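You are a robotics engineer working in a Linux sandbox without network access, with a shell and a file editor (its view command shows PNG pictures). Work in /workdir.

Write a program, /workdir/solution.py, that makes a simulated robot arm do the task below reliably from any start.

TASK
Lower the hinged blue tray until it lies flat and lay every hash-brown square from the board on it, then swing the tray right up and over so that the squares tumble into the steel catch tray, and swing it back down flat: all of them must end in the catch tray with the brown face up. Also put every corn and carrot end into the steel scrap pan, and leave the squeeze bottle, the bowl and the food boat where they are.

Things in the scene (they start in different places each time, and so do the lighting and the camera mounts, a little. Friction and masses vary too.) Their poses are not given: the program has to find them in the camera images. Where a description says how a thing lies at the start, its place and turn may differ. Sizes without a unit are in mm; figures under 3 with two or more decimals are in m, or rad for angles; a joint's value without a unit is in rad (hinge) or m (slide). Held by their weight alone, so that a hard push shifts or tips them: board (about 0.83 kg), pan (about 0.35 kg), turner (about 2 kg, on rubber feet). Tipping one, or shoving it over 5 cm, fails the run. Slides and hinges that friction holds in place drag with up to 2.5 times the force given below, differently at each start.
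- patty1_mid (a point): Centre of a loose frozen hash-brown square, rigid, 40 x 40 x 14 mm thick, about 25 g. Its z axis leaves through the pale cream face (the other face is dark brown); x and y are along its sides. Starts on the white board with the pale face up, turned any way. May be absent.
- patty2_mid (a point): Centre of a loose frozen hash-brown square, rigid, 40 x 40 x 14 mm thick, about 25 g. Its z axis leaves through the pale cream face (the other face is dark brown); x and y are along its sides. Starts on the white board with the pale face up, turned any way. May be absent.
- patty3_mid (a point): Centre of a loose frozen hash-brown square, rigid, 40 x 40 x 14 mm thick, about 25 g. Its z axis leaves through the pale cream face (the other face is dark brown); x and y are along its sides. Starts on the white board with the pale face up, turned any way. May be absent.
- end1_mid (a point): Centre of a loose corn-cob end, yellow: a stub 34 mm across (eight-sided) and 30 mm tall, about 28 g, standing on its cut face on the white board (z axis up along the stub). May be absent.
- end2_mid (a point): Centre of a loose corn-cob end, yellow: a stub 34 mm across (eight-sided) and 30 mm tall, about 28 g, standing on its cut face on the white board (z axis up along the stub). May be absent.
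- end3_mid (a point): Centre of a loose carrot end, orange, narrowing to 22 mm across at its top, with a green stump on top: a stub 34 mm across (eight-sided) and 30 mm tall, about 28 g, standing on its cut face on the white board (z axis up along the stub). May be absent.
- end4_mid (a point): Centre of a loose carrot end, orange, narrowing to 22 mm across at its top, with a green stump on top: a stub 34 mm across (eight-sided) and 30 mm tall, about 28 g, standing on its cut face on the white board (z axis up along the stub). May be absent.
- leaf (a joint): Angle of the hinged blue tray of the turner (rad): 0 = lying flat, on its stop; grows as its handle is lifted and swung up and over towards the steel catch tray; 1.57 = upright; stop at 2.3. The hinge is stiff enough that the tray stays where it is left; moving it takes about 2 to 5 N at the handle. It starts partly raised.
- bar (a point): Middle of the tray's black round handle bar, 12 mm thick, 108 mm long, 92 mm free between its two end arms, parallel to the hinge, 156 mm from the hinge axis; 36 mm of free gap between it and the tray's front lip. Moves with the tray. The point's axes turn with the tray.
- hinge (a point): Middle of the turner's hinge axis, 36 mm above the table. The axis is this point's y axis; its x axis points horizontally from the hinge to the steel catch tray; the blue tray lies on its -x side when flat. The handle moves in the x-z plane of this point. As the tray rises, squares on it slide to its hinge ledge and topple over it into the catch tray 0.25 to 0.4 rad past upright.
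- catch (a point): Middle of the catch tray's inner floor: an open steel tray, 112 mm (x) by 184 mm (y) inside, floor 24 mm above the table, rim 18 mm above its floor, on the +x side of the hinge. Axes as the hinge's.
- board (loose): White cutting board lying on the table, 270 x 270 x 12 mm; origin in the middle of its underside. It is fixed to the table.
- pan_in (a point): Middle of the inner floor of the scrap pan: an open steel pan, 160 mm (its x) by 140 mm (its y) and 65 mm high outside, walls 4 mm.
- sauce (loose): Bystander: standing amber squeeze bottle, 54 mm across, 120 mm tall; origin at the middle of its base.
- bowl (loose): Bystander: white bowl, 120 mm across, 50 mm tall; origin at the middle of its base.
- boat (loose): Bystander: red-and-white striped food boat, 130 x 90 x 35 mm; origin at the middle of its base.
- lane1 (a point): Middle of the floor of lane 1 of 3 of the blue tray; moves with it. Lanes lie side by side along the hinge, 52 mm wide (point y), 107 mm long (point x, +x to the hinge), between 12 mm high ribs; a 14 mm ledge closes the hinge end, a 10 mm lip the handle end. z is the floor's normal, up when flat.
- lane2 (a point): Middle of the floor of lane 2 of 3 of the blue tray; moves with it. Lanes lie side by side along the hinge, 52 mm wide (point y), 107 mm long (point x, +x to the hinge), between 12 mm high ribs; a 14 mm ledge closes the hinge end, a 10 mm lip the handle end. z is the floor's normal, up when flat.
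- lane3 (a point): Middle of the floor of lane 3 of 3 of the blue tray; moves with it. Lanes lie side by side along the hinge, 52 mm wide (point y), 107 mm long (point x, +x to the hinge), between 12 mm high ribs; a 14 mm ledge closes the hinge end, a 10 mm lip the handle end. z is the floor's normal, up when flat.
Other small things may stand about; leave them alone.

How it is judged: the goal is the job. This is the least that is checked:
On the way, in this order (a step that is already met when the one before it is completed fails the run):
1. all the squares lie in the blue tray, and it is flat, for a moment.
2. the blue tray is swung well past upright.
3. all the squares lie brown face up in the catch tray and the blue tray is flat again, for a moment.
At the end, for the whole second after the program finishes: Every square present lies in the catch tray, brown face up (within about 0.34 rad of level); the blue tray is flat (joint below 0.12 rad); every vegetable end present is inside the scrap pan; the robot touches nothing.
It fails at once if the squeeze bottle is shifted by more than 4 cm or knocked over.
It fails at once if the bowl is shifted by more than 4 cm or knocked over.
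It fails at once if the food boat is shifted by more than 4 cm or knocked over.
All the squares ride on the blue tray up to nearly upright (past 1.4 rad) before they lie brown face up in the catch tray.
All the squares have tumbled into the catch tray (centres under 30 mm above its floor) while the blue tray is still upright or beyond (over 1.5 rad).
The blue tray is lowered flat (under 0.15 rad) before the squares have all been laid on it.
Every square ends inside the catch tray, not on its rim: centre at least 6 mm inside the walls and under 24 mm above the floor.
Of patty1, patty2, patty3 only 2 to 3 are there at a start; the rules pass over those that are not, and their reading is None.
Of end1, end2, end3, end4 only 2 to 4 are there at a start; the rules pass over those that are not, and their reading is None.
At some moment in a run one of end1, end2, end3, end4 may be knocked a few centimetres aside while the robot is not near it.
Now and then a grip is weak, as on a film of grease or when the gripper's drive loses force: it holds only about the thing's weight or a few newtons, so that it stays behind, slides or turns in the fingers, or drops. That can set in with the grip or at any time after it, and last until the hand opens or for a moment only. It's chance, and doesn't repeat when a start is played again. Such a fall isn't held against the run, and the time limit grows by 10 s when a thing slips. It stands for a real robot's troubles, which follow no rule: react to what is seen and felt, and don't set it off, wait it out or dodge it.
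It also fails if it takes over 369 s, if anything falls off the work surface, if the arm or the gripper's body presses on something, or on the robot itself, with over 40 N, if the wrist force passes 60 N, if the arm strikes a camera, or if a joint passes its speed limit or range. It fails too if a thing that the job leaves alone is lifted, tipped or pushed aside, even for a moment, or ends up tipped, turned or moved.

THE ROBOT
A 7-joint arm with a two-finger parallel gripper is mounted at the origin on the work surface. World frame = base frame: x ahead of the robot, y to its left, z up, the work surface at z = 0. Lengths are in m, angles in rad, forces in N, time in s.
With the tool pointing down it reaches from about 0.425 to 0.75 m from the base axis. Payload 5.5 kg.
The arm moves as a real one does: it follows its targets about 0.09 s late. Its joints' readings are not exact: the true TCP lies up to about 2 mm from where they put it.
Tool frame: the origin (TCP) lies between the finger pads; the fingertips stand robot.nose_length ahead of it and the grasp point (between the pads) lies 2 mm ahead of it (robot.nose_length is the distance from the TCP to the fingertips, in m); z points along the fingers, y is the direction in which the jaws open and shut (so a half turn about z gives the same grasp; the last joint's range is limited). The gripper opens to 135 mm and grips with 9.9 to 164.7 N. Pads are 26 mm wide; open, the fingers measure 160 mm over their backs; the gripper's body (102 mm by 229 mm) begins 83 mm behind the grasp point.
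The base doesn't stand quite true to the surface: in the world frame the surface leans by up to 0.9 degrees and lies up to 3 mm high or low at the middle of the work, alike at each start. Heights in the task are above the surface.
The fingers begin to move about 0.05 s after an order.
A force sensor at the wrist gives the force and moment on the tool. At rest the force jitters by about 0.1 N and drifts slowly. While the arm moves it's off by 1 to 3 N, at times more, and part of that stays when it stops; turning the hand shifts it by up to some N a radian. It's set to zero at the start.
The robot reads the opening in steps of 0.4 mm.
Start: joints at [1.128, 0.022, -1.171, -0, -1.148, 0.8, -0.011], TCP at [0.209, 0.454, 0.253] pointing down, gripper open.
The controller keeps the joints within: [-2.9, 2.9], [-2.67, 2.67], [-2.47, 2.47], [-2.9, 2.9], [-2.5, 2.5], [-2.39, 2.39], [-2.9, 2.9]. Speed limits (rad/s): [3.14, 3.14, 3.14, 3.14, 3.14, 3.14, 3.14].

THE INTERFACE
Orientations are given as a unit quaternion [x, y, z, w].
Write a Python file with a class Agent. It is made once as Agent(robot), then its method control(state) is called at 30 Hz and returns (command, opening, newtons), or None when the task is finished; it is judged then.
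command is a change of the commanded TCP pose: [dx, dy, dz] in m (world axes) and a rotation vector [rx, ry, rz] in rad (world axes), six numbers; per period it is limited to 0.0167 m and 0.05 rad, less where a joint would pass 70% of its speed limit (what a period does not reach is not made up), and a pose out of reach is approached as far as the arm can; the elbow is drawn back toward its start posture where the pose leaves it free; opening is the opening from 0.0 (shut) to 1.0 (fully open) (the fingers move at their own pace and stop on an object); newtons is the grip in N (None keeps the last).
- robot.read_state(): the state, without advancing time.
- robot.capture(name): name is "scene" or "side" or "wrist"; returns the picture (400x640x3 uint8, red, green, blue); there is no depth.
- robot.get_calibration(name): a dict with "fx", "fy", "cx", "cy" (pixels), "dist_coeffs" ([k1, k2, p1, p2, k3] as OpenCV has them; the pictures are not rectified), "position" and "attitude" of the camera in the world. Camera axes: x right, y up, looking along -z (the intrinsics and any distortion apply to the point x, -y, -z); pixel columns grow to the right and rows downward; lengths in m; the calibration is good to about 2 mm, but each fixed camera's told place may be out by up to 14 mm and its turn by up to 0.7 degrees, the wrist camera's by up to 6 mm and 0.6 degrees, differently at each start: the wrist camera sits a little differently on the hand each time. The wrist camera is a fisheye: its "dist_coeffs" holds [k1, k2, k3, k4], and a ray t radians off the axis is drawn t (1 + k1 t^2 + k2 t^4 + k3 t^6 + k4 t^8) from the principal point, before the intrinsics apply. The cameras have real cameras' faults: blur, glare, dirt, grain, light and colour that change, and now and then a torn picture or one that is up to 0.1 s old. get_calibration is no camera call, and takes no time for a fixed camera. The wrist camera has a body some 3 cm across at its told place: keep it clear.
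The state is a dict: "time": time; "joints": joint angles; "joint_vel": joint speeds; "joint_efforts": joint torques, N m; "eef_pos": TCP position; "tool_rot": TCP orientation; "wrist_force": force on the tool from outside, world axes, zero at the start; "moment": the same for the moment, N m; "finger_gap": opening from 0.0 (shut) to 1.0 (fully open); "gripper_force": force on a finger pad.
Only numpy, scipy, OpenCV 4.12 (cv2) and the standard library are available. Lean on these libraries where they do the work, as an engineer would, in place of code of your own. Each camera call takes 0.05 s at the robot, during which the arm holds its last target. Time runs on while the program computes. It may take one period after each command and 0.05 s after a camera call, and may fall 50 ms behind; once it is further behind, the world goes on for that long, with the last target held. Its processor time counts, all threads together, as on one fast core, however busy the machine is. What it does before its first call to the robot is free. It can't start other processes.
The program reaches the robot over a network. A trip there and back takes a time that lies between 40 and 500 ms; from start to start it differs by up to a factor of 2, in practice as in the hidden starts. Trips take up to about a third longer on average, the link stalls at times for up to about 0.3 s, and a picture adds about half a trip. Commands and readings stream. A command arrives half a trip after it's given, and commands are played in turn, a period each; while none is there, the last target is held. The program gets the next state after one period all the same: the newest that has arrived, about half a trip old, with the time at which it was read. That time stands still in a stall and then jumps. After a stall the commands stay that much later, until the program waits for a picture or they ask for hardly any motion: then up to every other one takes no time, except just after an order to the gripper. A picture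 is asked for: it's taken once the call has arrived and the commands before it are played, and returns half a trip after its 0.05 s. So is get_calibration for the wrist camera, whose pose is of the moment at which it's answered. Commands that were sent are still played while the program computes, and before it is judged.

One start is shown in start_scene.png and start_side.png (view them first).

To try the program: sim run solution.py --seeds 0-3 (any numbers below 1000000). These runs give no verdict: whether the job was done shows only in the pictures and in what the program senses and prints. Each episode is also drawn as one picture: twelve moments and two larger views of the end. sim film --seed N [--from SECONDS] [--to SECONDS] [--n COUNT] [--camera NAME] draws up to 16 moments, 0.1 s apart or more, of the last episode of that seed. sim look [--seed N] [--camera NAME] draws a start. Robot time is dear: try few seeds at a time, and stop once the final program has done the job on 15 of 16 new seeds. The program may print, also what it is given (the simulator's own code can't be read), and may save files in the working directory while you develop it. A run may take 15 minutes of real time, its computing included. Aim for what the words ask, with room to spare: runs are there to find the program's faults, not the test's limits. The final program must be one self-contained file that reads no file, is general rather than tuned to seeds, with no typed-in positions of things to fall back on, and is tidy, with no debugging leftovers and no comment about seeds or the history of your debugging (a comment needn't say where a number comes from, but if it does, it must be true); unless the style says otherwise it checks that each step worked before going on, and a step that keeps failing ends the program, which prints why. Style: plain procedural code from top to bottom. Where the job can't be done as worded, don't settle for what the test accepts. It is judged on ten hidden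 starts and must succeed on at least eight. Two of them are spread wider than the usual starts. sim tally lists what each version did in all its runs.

```bash
cd /workdir; ls -la; sim --help; nproc; python3 -V
```

View /workdir/start_scene.png

View /workdir/start_side.png

```text
total 724
drwxr-xr-x  3 agent agent   4096 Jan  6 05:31 .
drwxr-xr-x 23 root  root    4096 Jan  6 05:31 ..
drwxr-xr-x  2 agent agent   4096 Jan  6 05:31 pics
-rw-r--r--  1 agent agent 443775 Jan  1  1970 start_scene.png
-rw-r--r--  1 agent agent 280024 Jan  1  1970 start_side.png
usage: sim [-h] {run,look,film,tally} ...

positional arguments:
  {run,look,film,tally}

options:
  -h, --help            show this help message and exit
4
Python 3.13.15
```

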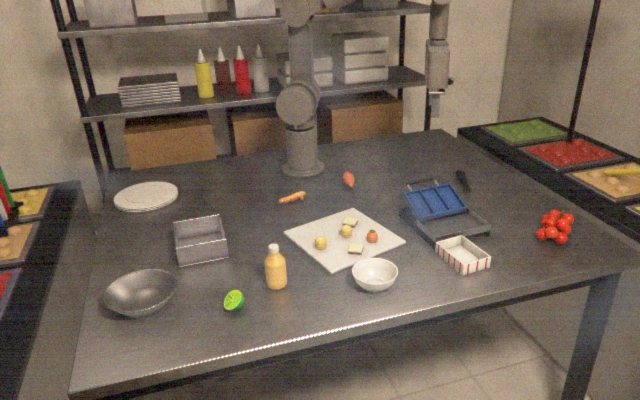

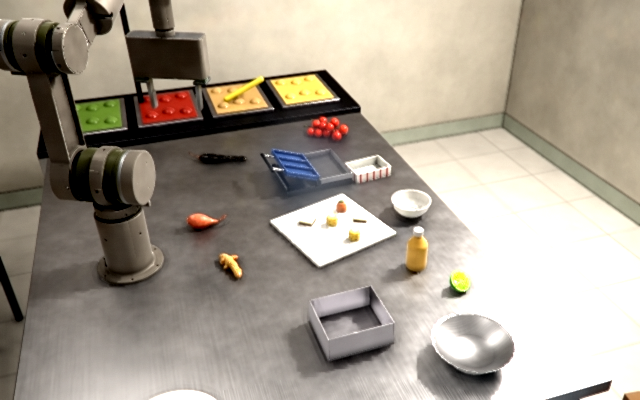

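```bash
cd /workdir; for c in run look film tally; do sim $c --help; done; sim tally; for s in 0 1 2 3 4 5; do sim look --seed $s; done; ls pics
```

```text
usage: sim run [-h] [--seeds SEEDS] [--film] program

positional arguments:
  program

options:
  -h, --help     show this help message and exit
  --seeds SEEDS
  --film
usage: sim look [-h] [--seed SEED] [--camera CAMERA]

options:
  -h, --help       show this help message and exit
  --seed SEED
  --camera CAMERA
usage: sim film [-h] [--seed SEED] [--from START] [--to STOP] [--n N]
                [--camera CAMERA]

options:
  -h, --help       show this help message and exit
  --seed SEED
  --from START
  --to STOP
  --n N
  --camera CAMERA
usage: sim tally [-h] [program]

positional arguments:
  program

options:
  -h, --help  show this help message and exit
no runs yet
picture: /workdir/pics/look_1.png
picture: /workdir/pics/look_2.png
picture: /workdir/pics/look_3.png
picture: /workdir/pics/look_4.png
picture: /workdir/pics/look_5.png
picture: /workdir/pics/look_6.png
look_1.png
look_2.png
look_3.png
look_4.png
look_5.png
look_6.png
```

```bash
cd /workdir; python3 -c "
import cv2,numpy as np
im=[cv2.imread(f'pics/look_{i}.png') for i in range(1,7)]
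print(im[0].shape)
cv2.imwrite('m.png',np.vstack([np.hstack(im[i:i+2]) for i in (0,2,4)]))"; sim look --seed 0 --camera wrist;  sim look --seed 0 --camera side
```

View /workdir/m.png

View /workdir/pics/look_7.png

```text
(400, 640, 3)
picture: /workdir/pics/look_7.png
picture: /workdir/pics/look_8.png
```

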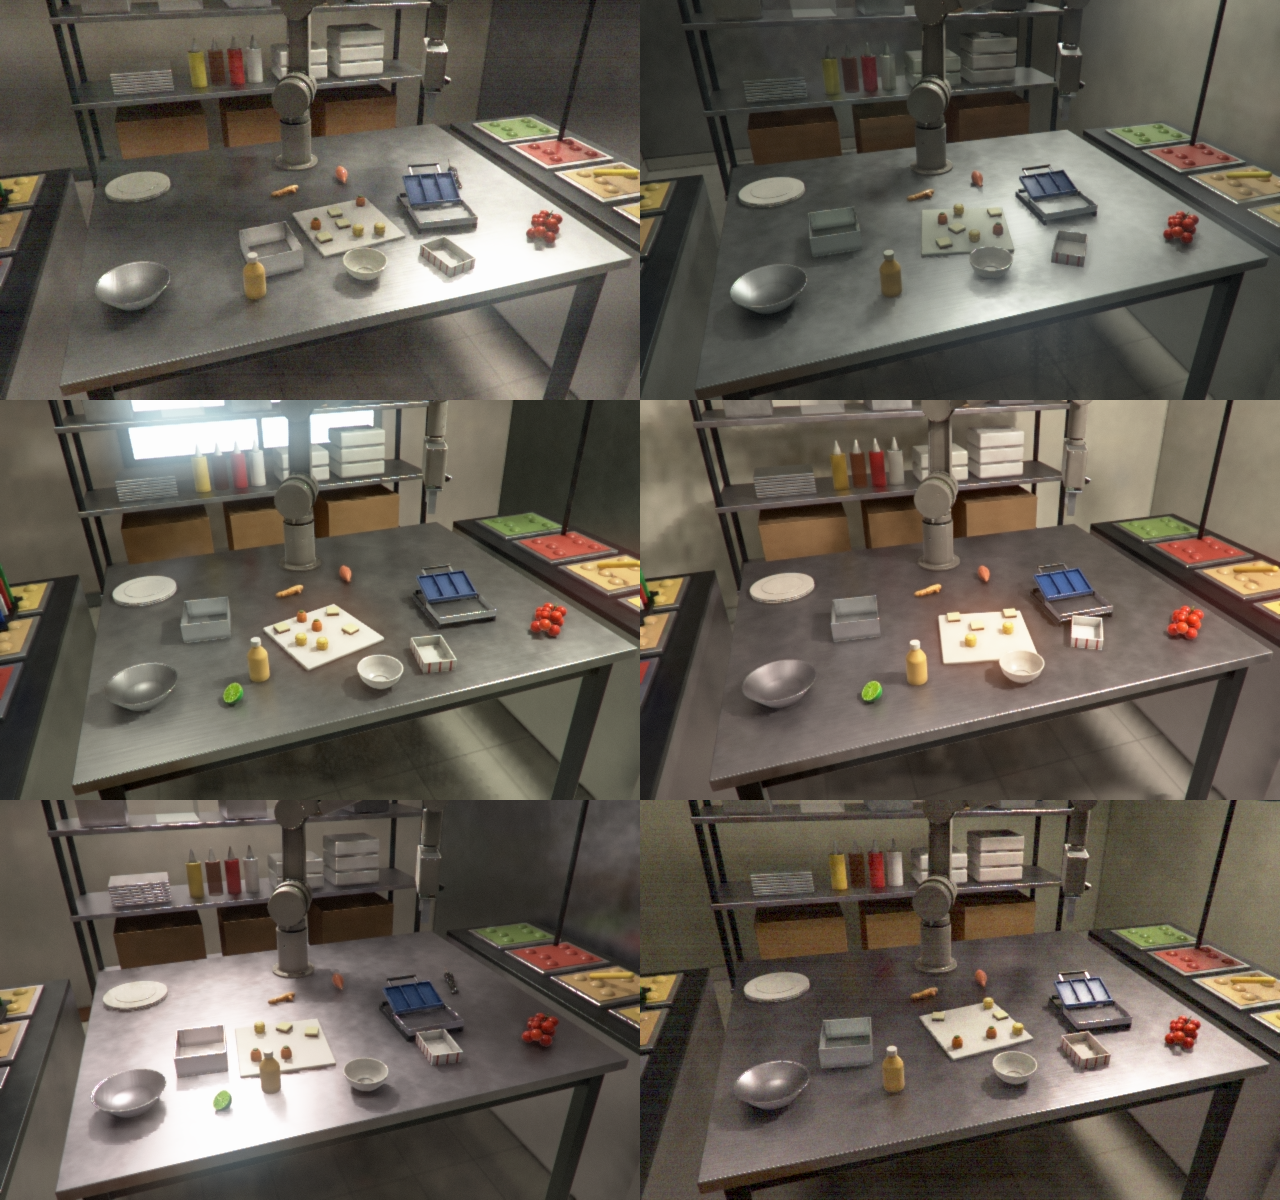

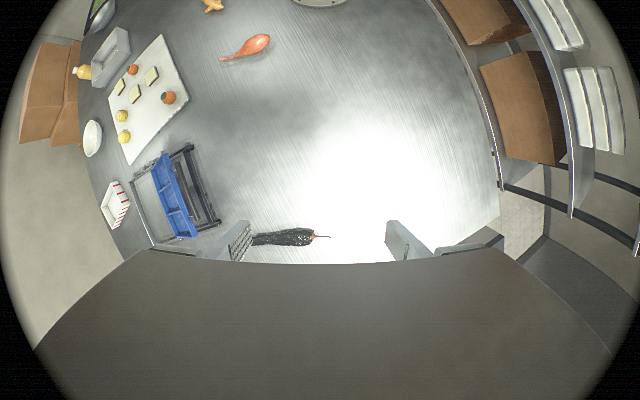

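```bash
cd /workdir; mkdir -p data; cat > explore.py <<'E'
import numpy as np, cv2, pickle, time, os
from scipy.spatial.transform import Rotation as Rot
def down(yaw): return Rot.from_euler('z',yaw)*Rot.from_euler('x',np.pi)
class Agent:
    def __init__(s,robot):
        s.r=robot; s.g=s.main(); s.log=[]; s.shots=[]
    def control(s,st):
        s.st=st; s.log.append(st)
        return next(s.g,None)
    def move(s,p,R,v=0.25):
        p=np.array(p,float); d=p-s.p; w=(R*s.R.inv()).as_rotvec()
        n=int(max(np.linalg.norm(d)/v,np.linalg.norm(w)/0.8)*30*1.5)+3
        u=np.linspace(0,1,n+1); u=u*u*(3-2*u)
        for du in np.diff(u): yield (np.r_[d*du,w*du],1.0,None)
        s.p=p;s.R=R
        for i in range(20): yield (np.zeros(6),1.0,None)
        print(round(s.st['time'],2),np.round(s.st['eef_pos']-p,4),np.round((Rot.from_quat(s.st['tool_rot'])*R.inv()).as_rotvec(),3),np.round(s.st['joints'],2),np.round(s.st['wrist_force'],1))
    def shot(s,n):
        im=s.r.capture(n); c=s.r.get_calibration(n); s.shots.append((n,im,c,s.r.read_state()))
    def main(s):
        print(s.st, s.r.nose_length, [a for a in dir(s.r) if a[0]!='_'])
        for n in ('scene','side','wrist'): print(s.r.get_calibration(n)); s.shot(n)
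        s.p=np.array(s.st['eef_pos']); s.R=Rot.from_quat(s.st['tool_rot']); print(s.R.as_matrix())
        c=s.r.get_calibration('wrist'); print(s.R.inv().apply(np.array(c['position'])-s.p),(s.R.inv()*Rot.from_quat(c['attitude'])).as_matrix())
        m=s.R.as_matrix(); y0=np.arctan2(m[1,0],m[0,0]); print(y0)
        for p,dy in [((.45,.33,.22),0),((.45,.33,.16),-.8),((.45,.33,.16),0.8),((.55,.1,.2),0),((.55,.05,.12),0),((.5,.0,.14),.8),((.5,-.2,.2),0),((.5,-.2,.2),-1.2)]:
            yield from s.move(p,down(y0+dy)); s.shot('wrist')
        s.shot('scene'); s.shot('side')
        pickle.dump((s.log,s.shots),open('data/ex_%d.pkl'%len(os.listdir('data')),'wb'))
E
time sim run explore.py --seeds 0; ls data
```

```text
seed 0: ran (27.29 s)
  peaks (forces smoothed over 0.04 s; joint_speed as a share of its limit): {'wrist_N': 2.63, 'joint_speed': 0.27}
  printed:
    {'time': 0.0, 'joints': array([ 1.12759638e+00,  2.29790656e-02, -1.17157164e+00,  7.39109931e-05,
           -1.14814646e+00,  8.00195572e-01, -1.13976919e-02]), 'joint_vel': array([-0.00244369, -0.0010797 , -0.00223591, -0.00023884,  0.00117719,
            0.00370921,  0.0003306 ]), 'joint_efforts': array([ 1.92786434e-01, -4.08199074e+01,  3.96860920e+01, -2.18765935e+00,
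            5.68294141e+00,  2.31943984e-02,  7.65374134e-03]), 'eef_pos': array([0.20908339, 0.45381215, 0.25196211]), 'tool_rot': array([-5.39219876e-01,  8.42164771e-01, -3.15096258e-04, -5.69600643e-04]), 'wrist_force': array([0., 0., 0.]), 'moment': array([-0.00351853, -0.00227591, -0.00529242]), 'gripper_force': 0.0, 'finger_gap': 0.9990085824208346} 0.014 ['Unreachable', 'capture', 'get_calibration', 'nose_length', 'read_state']
    {'fx': 504.2222222222223, 'fy': 504.2222222222223, 'cx': 333.5, 'cy': 211.38888888888889, 'dist_coeffs': array([-0.0024,  0.    ,  0.    ,  0.    ,  0.    ]), 'position': array([ 1.80937815, -0.4547997 ,  0.83511626]), 'attitude': array([0.41575704, 0.29112314, 0.50607431, 0.69733937])}
    {'fx': 600.5, 'fy': 600.5, 'cx': 332.1, 'cy': 203.9, 'dist_coeffs': array([0.0734, 0.    , 0.    , 0.    , 0.    ]), 'position': array([ 0.12069221, -1.42196808,  0.99390518]), 'attitude': array([ 0.48049604, -0.07917103, -0.13580755,  0.86279303])}
    {'fx': 213.0, 'fy': 213.1, 'cx': 319.5, 'cy': 199.5, 'dist_coeffs': array([-0.0129, -0.0052,  0.    ,  0.    ]), 'position': array([0.17152655, 0.38181476, 0.43291352]), 'attitude': array([-0.02772842, -0.12735888,  0.9684005 ,  0.21262955])}
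    [[-4.18483201e-01 -9.08224326e-01 -6.19582861e-04]
     [-9.08223608e-01  4.18483652e-01 -1.14500591e-03]
     [ 1.29920752e-03  8.35540416e-05 -9.99999153e-01]]
    [ 0.08134166  0.0039954  -0.18084557] [[-4.40554409e-04  9.65684995e-01  2.59715800e-01]
     [ 9.99999833e-01  5.22355353e-04 -2.45947267e-04]
     [-3.73171524e-04  2.59715649e-01 -9.65685064e-01]]
    -2.0025713217729026
    3.91 [0.0003 0.0001 0.0006] [ 0.001 -0.001 -0.   ] [ 0.62  0.17 -1.09  0.   -1.06  0.81 -0.52] [-0.1  0.4 -0.2]
    6.71 [ 0.0002 -0.0001  0.0003] [-0.     0.    -0.001] [ 0.62  0.17 -1.22  0.   -1.05  0.7   0.28] [0.2 0.  0. ]
    11.01 [0.0001 0.0006 0.0005] [ 0.001 -0.001  0.001] [ 0.62  0.17 -1.22  0.   -1.05  0.7  -1.32] [-0.4  0.   0.1]
    13.82 [0.     0.0005 0.0005] [ 0.002 -0.     0.   ] [ 0.17  0.17 -1.13  0.   -1.06  0.78 -0.97] [-0.   0.2  0. ]
    15.66 [0.0001 0.0006 0.0007] [ 0.002 -0.    -0.   ] [ 0.08  0.16 -1.31  0.   -1.04  0.63 -1.06] [ 0.   0.  -0.2]
    18.43 [0.0007 0.0005 0.0006] [ 0.002 -0.001  0.   ] [-0.01  0.01 -1.42  0.   -1.11  0.6  -1.95] [-0.3  0.   0.2]
    21.18 [-0.0002 -0.0002  0.0006] [ 0. -0. -0.] [-0.39  0.11 -1.19  0.   -1.09  0.75 -1.53] [-0.1  0.4  0.1]
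    24.73 [-0.0001 -0.0003  0.0006] [ 0.    -0.    -0.001] [-0.39  0.11 -1.19  0.   -1.09  0.75 -0.33] [ 0.2 -0.1  0.1]
seed 0 drawn, picture: /workdir/pics/film_1_0.png
1 run
ex_0.pkl

real	0m28.563s
user	0m0.024s
sys	0m0.008s
```

```bash
cd /workdir; python3 -c "
import cv2,numpy as np,pickle
log,sh=pickle.load(open('data/ex_0.pkl','rb'))
im=[s[1][:,:,::-1] for s in sh if s[0]=='wrist'][1:]
cv2.imwrite('m.png',np.vstack([np.hstack(im[i:i+2]) for i in (0,2,4,6)]))
from scipy.spatial.transform import Rotation as R
for n,i,c,st in sh:
  if n=='wrist':
    T=R.from_quat(st['tool_rot']); print(st['time'],T.inv().apply(c['position']-st['eef_pos']),(T.inv()*R.from_quat(c['attitude'])).as_rotvec())
print(np.diff([l['time'] for l in log])[:150].round(3))
"
```

View /workdir/m.png

View /workdir/pics/film_1_0.png

```text
1.325 [ 0.08134118  0.00399578 -0.18084615] [2.08055529 2.08157693 0.27463663]
4.45 [ 0.08134103  0.00399389 -0.18084683] [2.08055247 2.08157868 0.27464379]
7.25 [ 0.08134097  0.00399426 -0.1808468 ] [2.0805518  2.0815814  0.27463959]
11.5583 [ 0.08134096  0.00399545 -0.18084619] [2.08055142 2.08157942 0.27463826]
14.3417 [ 0.0813404   0.00399545 -0.18084697] [2.08055495 2.0815779  0.2746381 ]
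16.1917 [ 0.08134104  0.00399495 -0.18084844] [2.08055146 2.08158255 0.27464005]
18.9583 [ 0.08134012  0.00399395 -0.18084717] [2.08055829 2.08157674 0.27463925]
21.725 [ 0.08134137  0.00399563 -0.18084696] [2.08055395 2.08157876 0.27463925]
25.2583 [ 0.08134087  0.00399582 -0.18084681] [2.08055203 2.0815788  0.27463766]
[1.542 0.033 0.025 0.033 0.042 0.033 0.042 0.025 0.033 0.033 0.025 0.042
 0.033 0.033 0.033 0.033 0.025 0.033 0.05  0.025 0.033 0.033 0.033 0.025
 0.05  0.025 0.033 0.033 0.033 0.042 0.025 0.033 0.033 0.033 0.042 0.025
 0.025 0.042 0.033 0.033 0.033 0.042 0.033 0.025 0.033 0.042 0.025 0.042
 0.025 0.033 0.033 0.033 0.025 0.025 0.058 0.025 0.033 0.033 0.042 0.033
 0.033 0.025 0.042 0.025 0.033 0.025 0.05  0.017 0.042 0.033 0.025 0.042
 0.583 0.025 0.042 0.025 0.017 0.05  0.033 0.033 0.033 0.033 0.025 0.025
 0.05  0.025 0.042 0.033 0.042 0.025 0.025 0.05  0.017 0.042 0.033 0.033
 0.025 0.042 0.033 0.033 0.033 0.025 0.033 0.05  0.033 0.025 0.025 0.042
 0.033 0.033 0.033 0.033 0.042 0.033 0.033 0.025 0.042 0.017 0.033 0.042
 0.033 0.025 0.042 0.033 0.033 0.042 0.025 0.025 0.033 0.042 0.033 0.033
 0.033 0.033 0.033 0.033 0.033 0.025 0.033 0.033 0.583 0.033 0.033 0.033
 0.033 0.033 0.033 0.033 0.025 0.05 ]
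```

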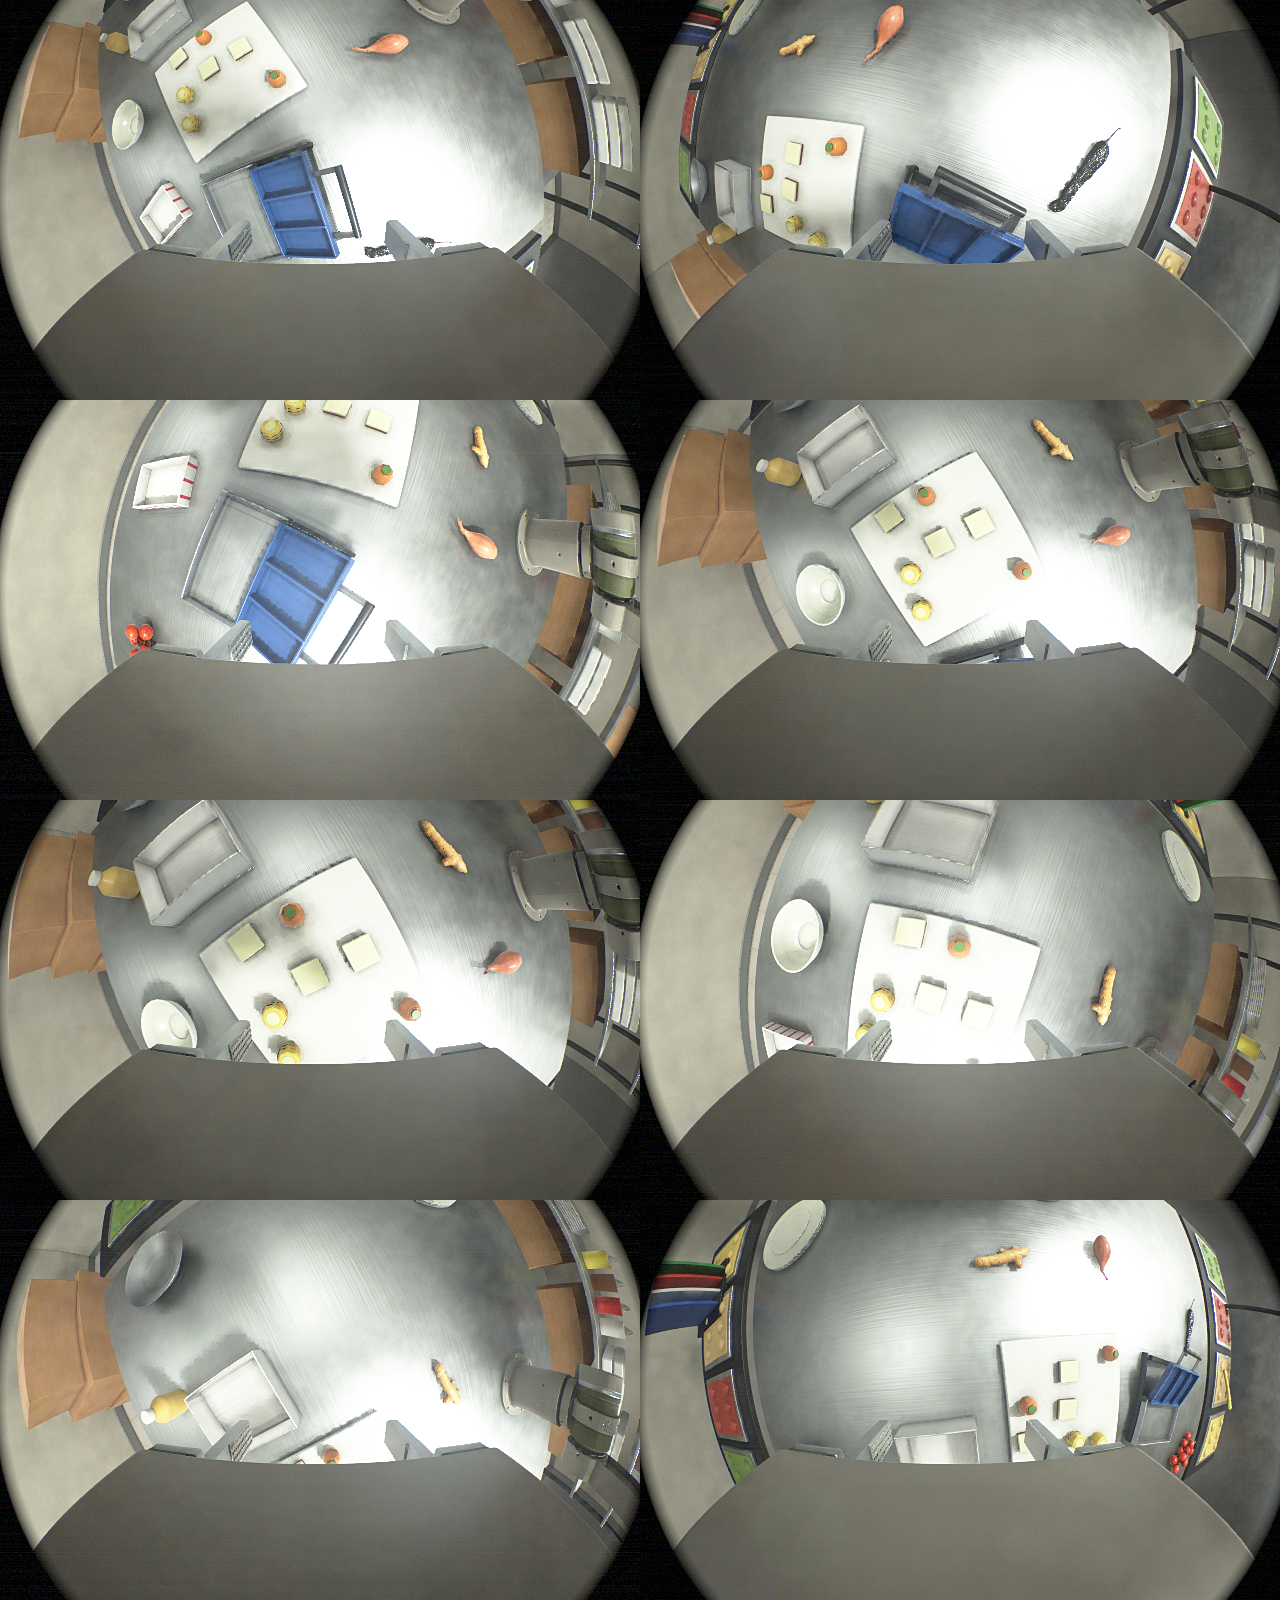

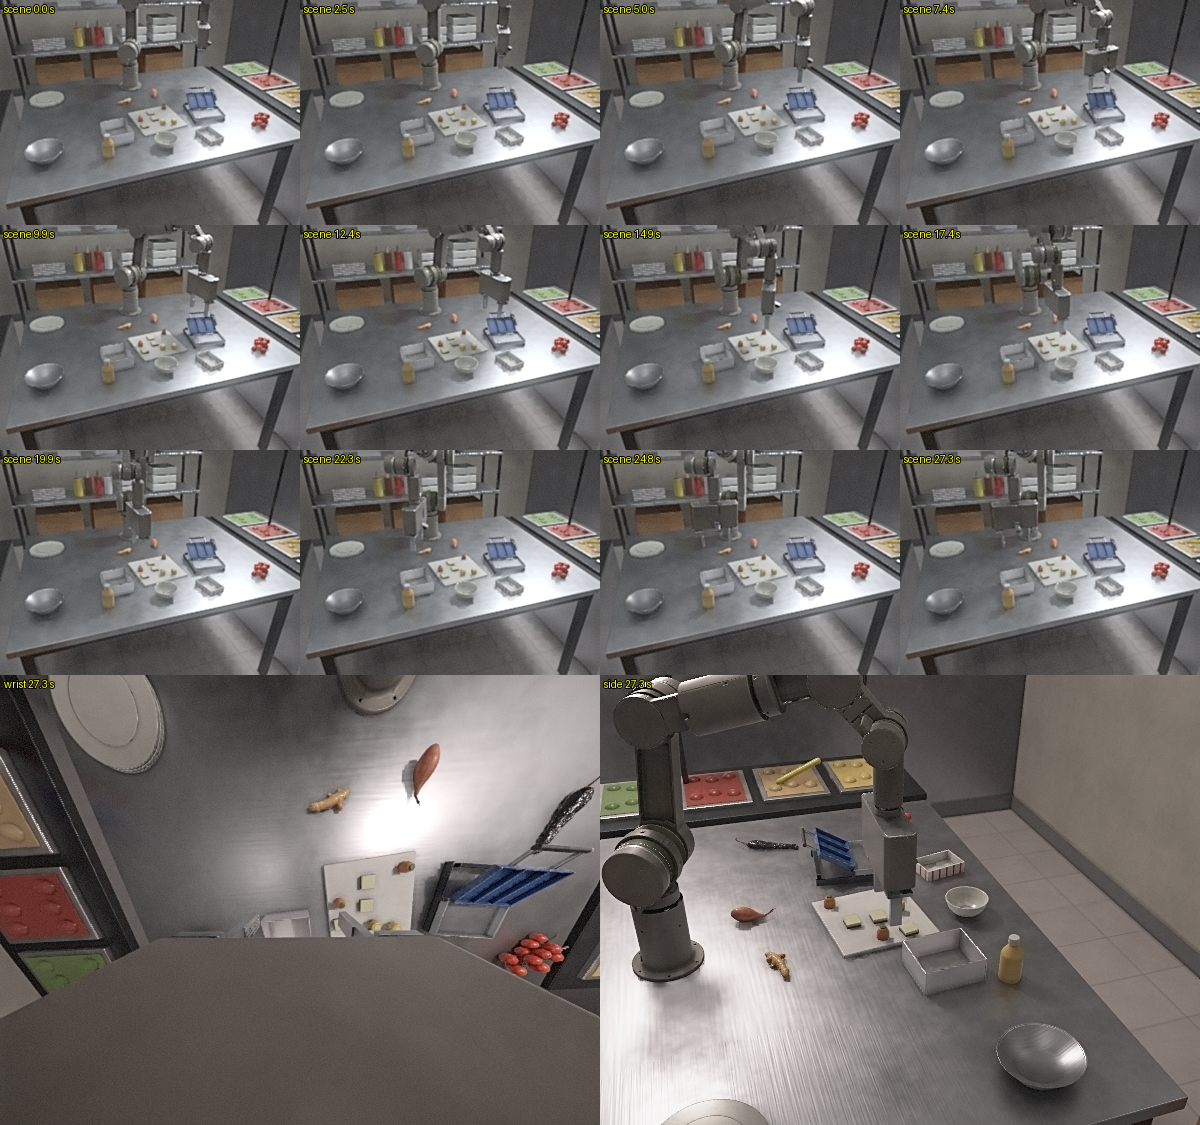

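```bash
cd /workdir; python3 -c "
import cv2,numpy as np,pickle
log,sh=pickle.load(open('data/ex_0.pkl','rb'))
im=[s[1][:,:,::-1] for s in sh if s[0]=='wrist'][1:]
z=lambda i,x,y:cv2.resize(im[i][y:y+200,x:x+240],None,fx=3.5,fy=3.5,interpolation=cv2.INTER_CUBIC)
cv2.imwrite('m.png',np.vstack([np.hstack([z(0,170,90),z(1,200,100)]),np.hstack([z(2,160,70),z(5,190,70)])]))
"
```

View /workdir/m.png

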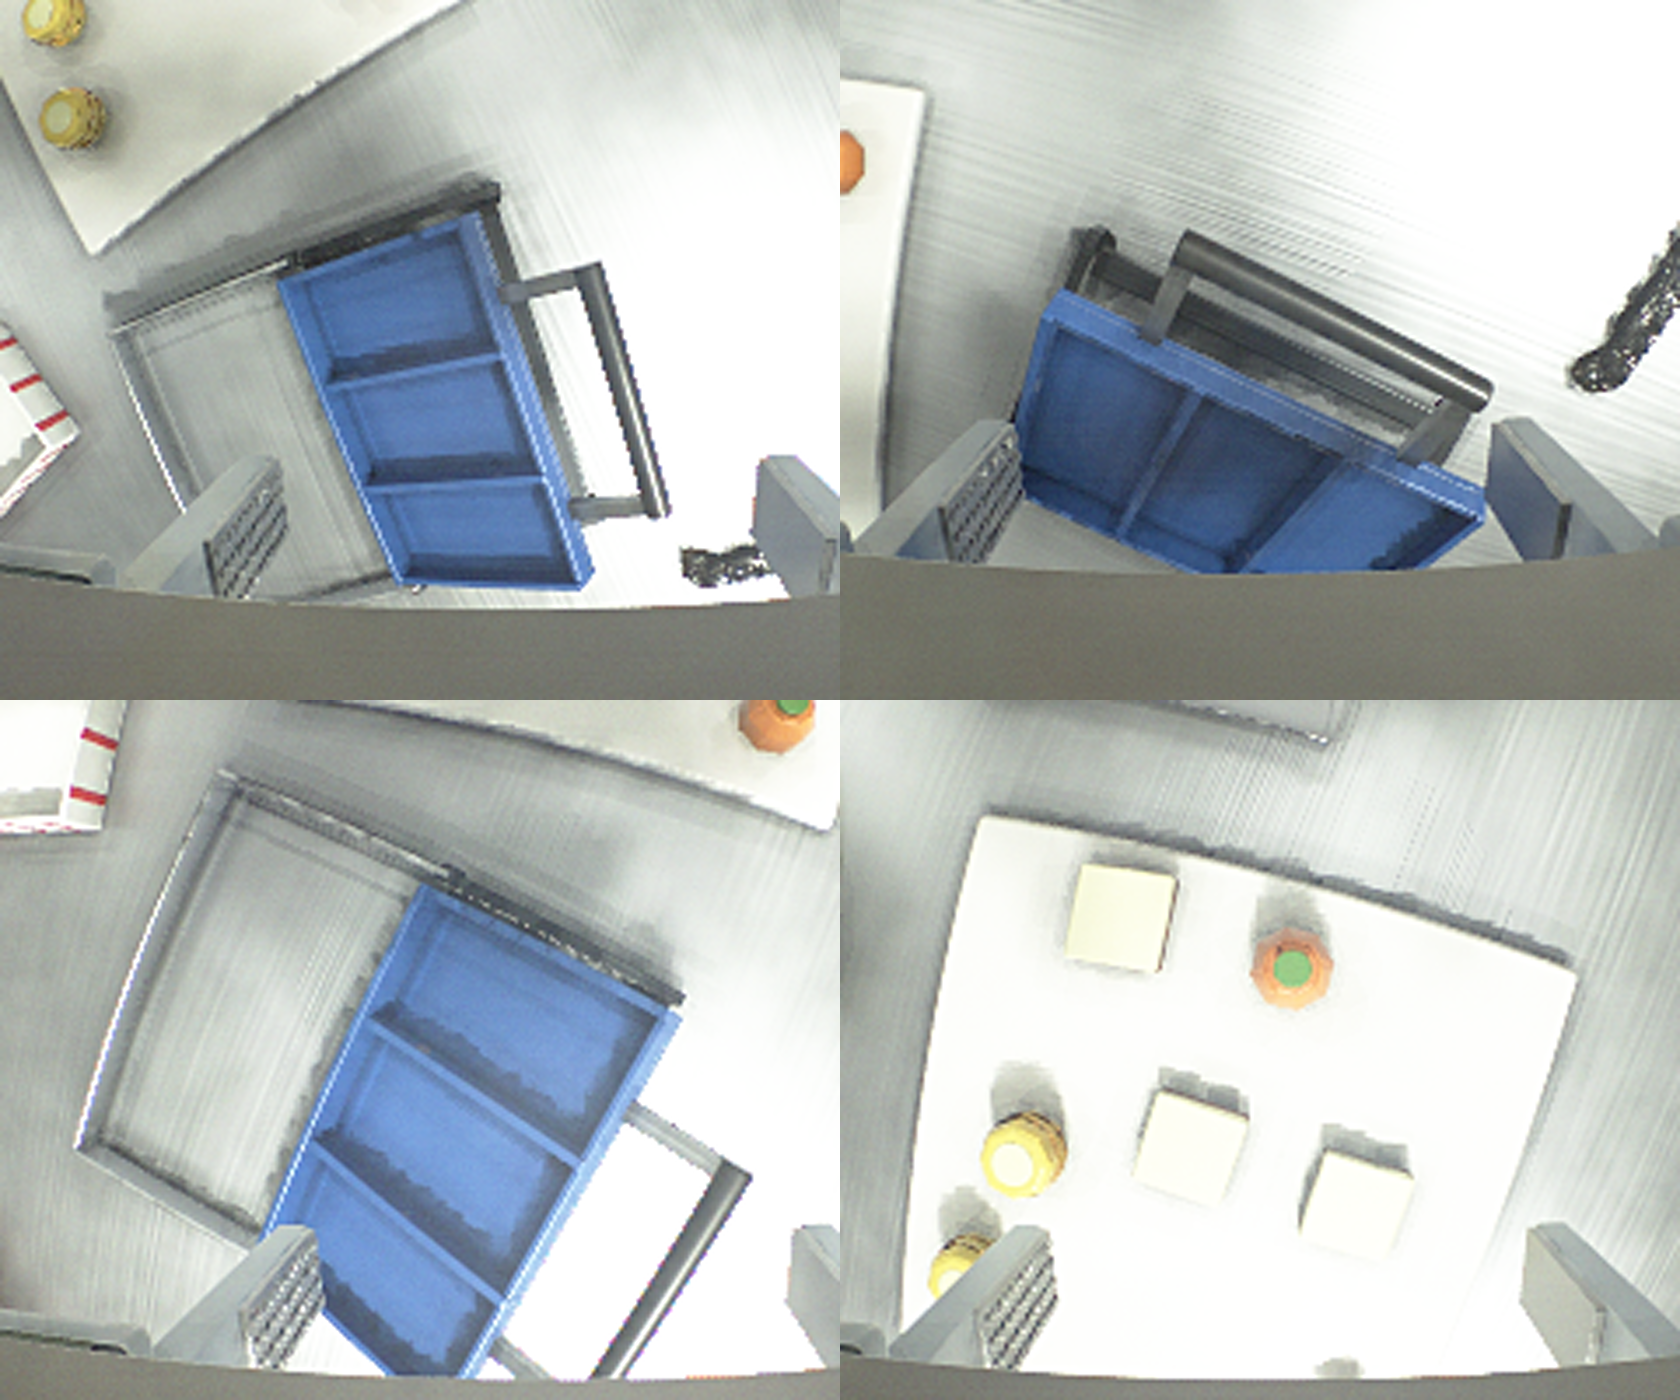

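```bash
cd /workdir; cat > explore2.py <<'E'
import numpy as np, cv2, pickle, time, os
from scipy.spatial.transform import Rotation as Rot
class Agent:
    def __init__(s,robot):
        s.r=robot; s.g=s.main(); s.log=[]; s.shots=[]
    def control(s,st):
        s.st=st; s.log.append(st)
        return next(s.g,None)
    def move(s,p,yaw,v=0.3):
        p=np.array(p,float); d=p-s.p; w=np.array([0,0,yaw-s.yaw])
        n=int(max(np.linalg.norm(d)/v,np.linalg.norm(w)/1.3)*30*1.5)+3
        u=np.linspace(0,1,n+1); u=u*u*(3-2*u)
        for du in np.diff(u): yield (np.r_[d*du,w*du],1.0,None)
        s.p=p;s.yaw=yaw
        for i in range(24): yield (np.zeros(6),1.0,None)
    def shot(s,n):
        im=s.r.capture(n); c=s.r.get_calibration(n); s.shots.append((n,im,c,s.r.read_state()))
    def main(s):
        for n in ('scene','side','wrist'): s.shot(n)
        s.p=np.array(s.st['eef_pos']); m=Rot.from_quat(s.st['tool_rot']).as_matrix(); s.yaw=np.arctan2(m[1,0],m[0,0])
        for b,r,z,j in [(.75,.55,.24,-1.2),(.4,.6,.24,0),(.0,.62,.24,0.3),(-.45,.6,.24,0),(-.3,.5,.2,1.5),(.05,.5,.14,1.5),(.45,.5,.24,1.5),(.15,.62,.14,-1.5)]:
            yield from s.move((r*np.cos(b),r*np.sin(b),z),b-np.pi-j); s.shot('wrist')
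        pickle.dump((s.log,s.shots),open('data/ex_%d_%d.pkl'%(len(os.listdir('data')),abs(s.shots[0][2]['position'][0])*1e5),'wb'))
E
sed -i 's/(.15,.62,.14,-1.5)/(.15,.62,.24,-1.5),(.0,.6,.14,-1.5)/' explore2.py
time sim run explore2.py --seeds 1-5; ls data
```

```text
seed 1: ran (28.52 s)
  peaks (forces smoothed over 0.04 s; joint_speed as a share of its limit): {'wrist_N': 2.48, 'joint_speed': 0.5}
seed 2: ran (28.93 s)
  peaks (forces smoothed over 0.04 s; joint_speed as a share of its limit): {'wrist_N': 3.82, 'joint_speed': 0.5}
seed 3: ran (29.71 s)
  peaks (forces smoothed over 0.04 s; joint_speed as a share of its limit): {'wrist_N': 2.8, 'joint_speed': 0.5}
seed 4: ran (27.87 s)
  peaks (forces smoothed over 0.04 s; joint_speed as a share of its limit): {'wrist_N': 2.34, 'joint_speed': 0.5}
seed 5: ran (28.93 s)
  peaks (forces smoothed over 0.04 s; joint_speed as a share of its limit): {'wrist_N': 2.49, 'joint_speed': 0.5}
seed 1 drawn, picture: /workdir/pics/film_6_1.png
seed 2 drawn, picture: /workdir/pics/film_6_2.png
seed 3 drawn, picture: /workdir/pics/film_6_3.png
seed 4 drawn, picture: /workdir/pics/film_6_4.png
seed 5 drawn, picture: /workdir/pics/film_6_5.png
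5 run
ex_0.pkl
ex_1_182807.pkl
ex_2_182384.pkl
ex_3_182567.pkl
ex_4_181632.pkl
ex_5_181973.pkl

real	0m55.814s
user	0m0.025s
sys	0m0.013s
```

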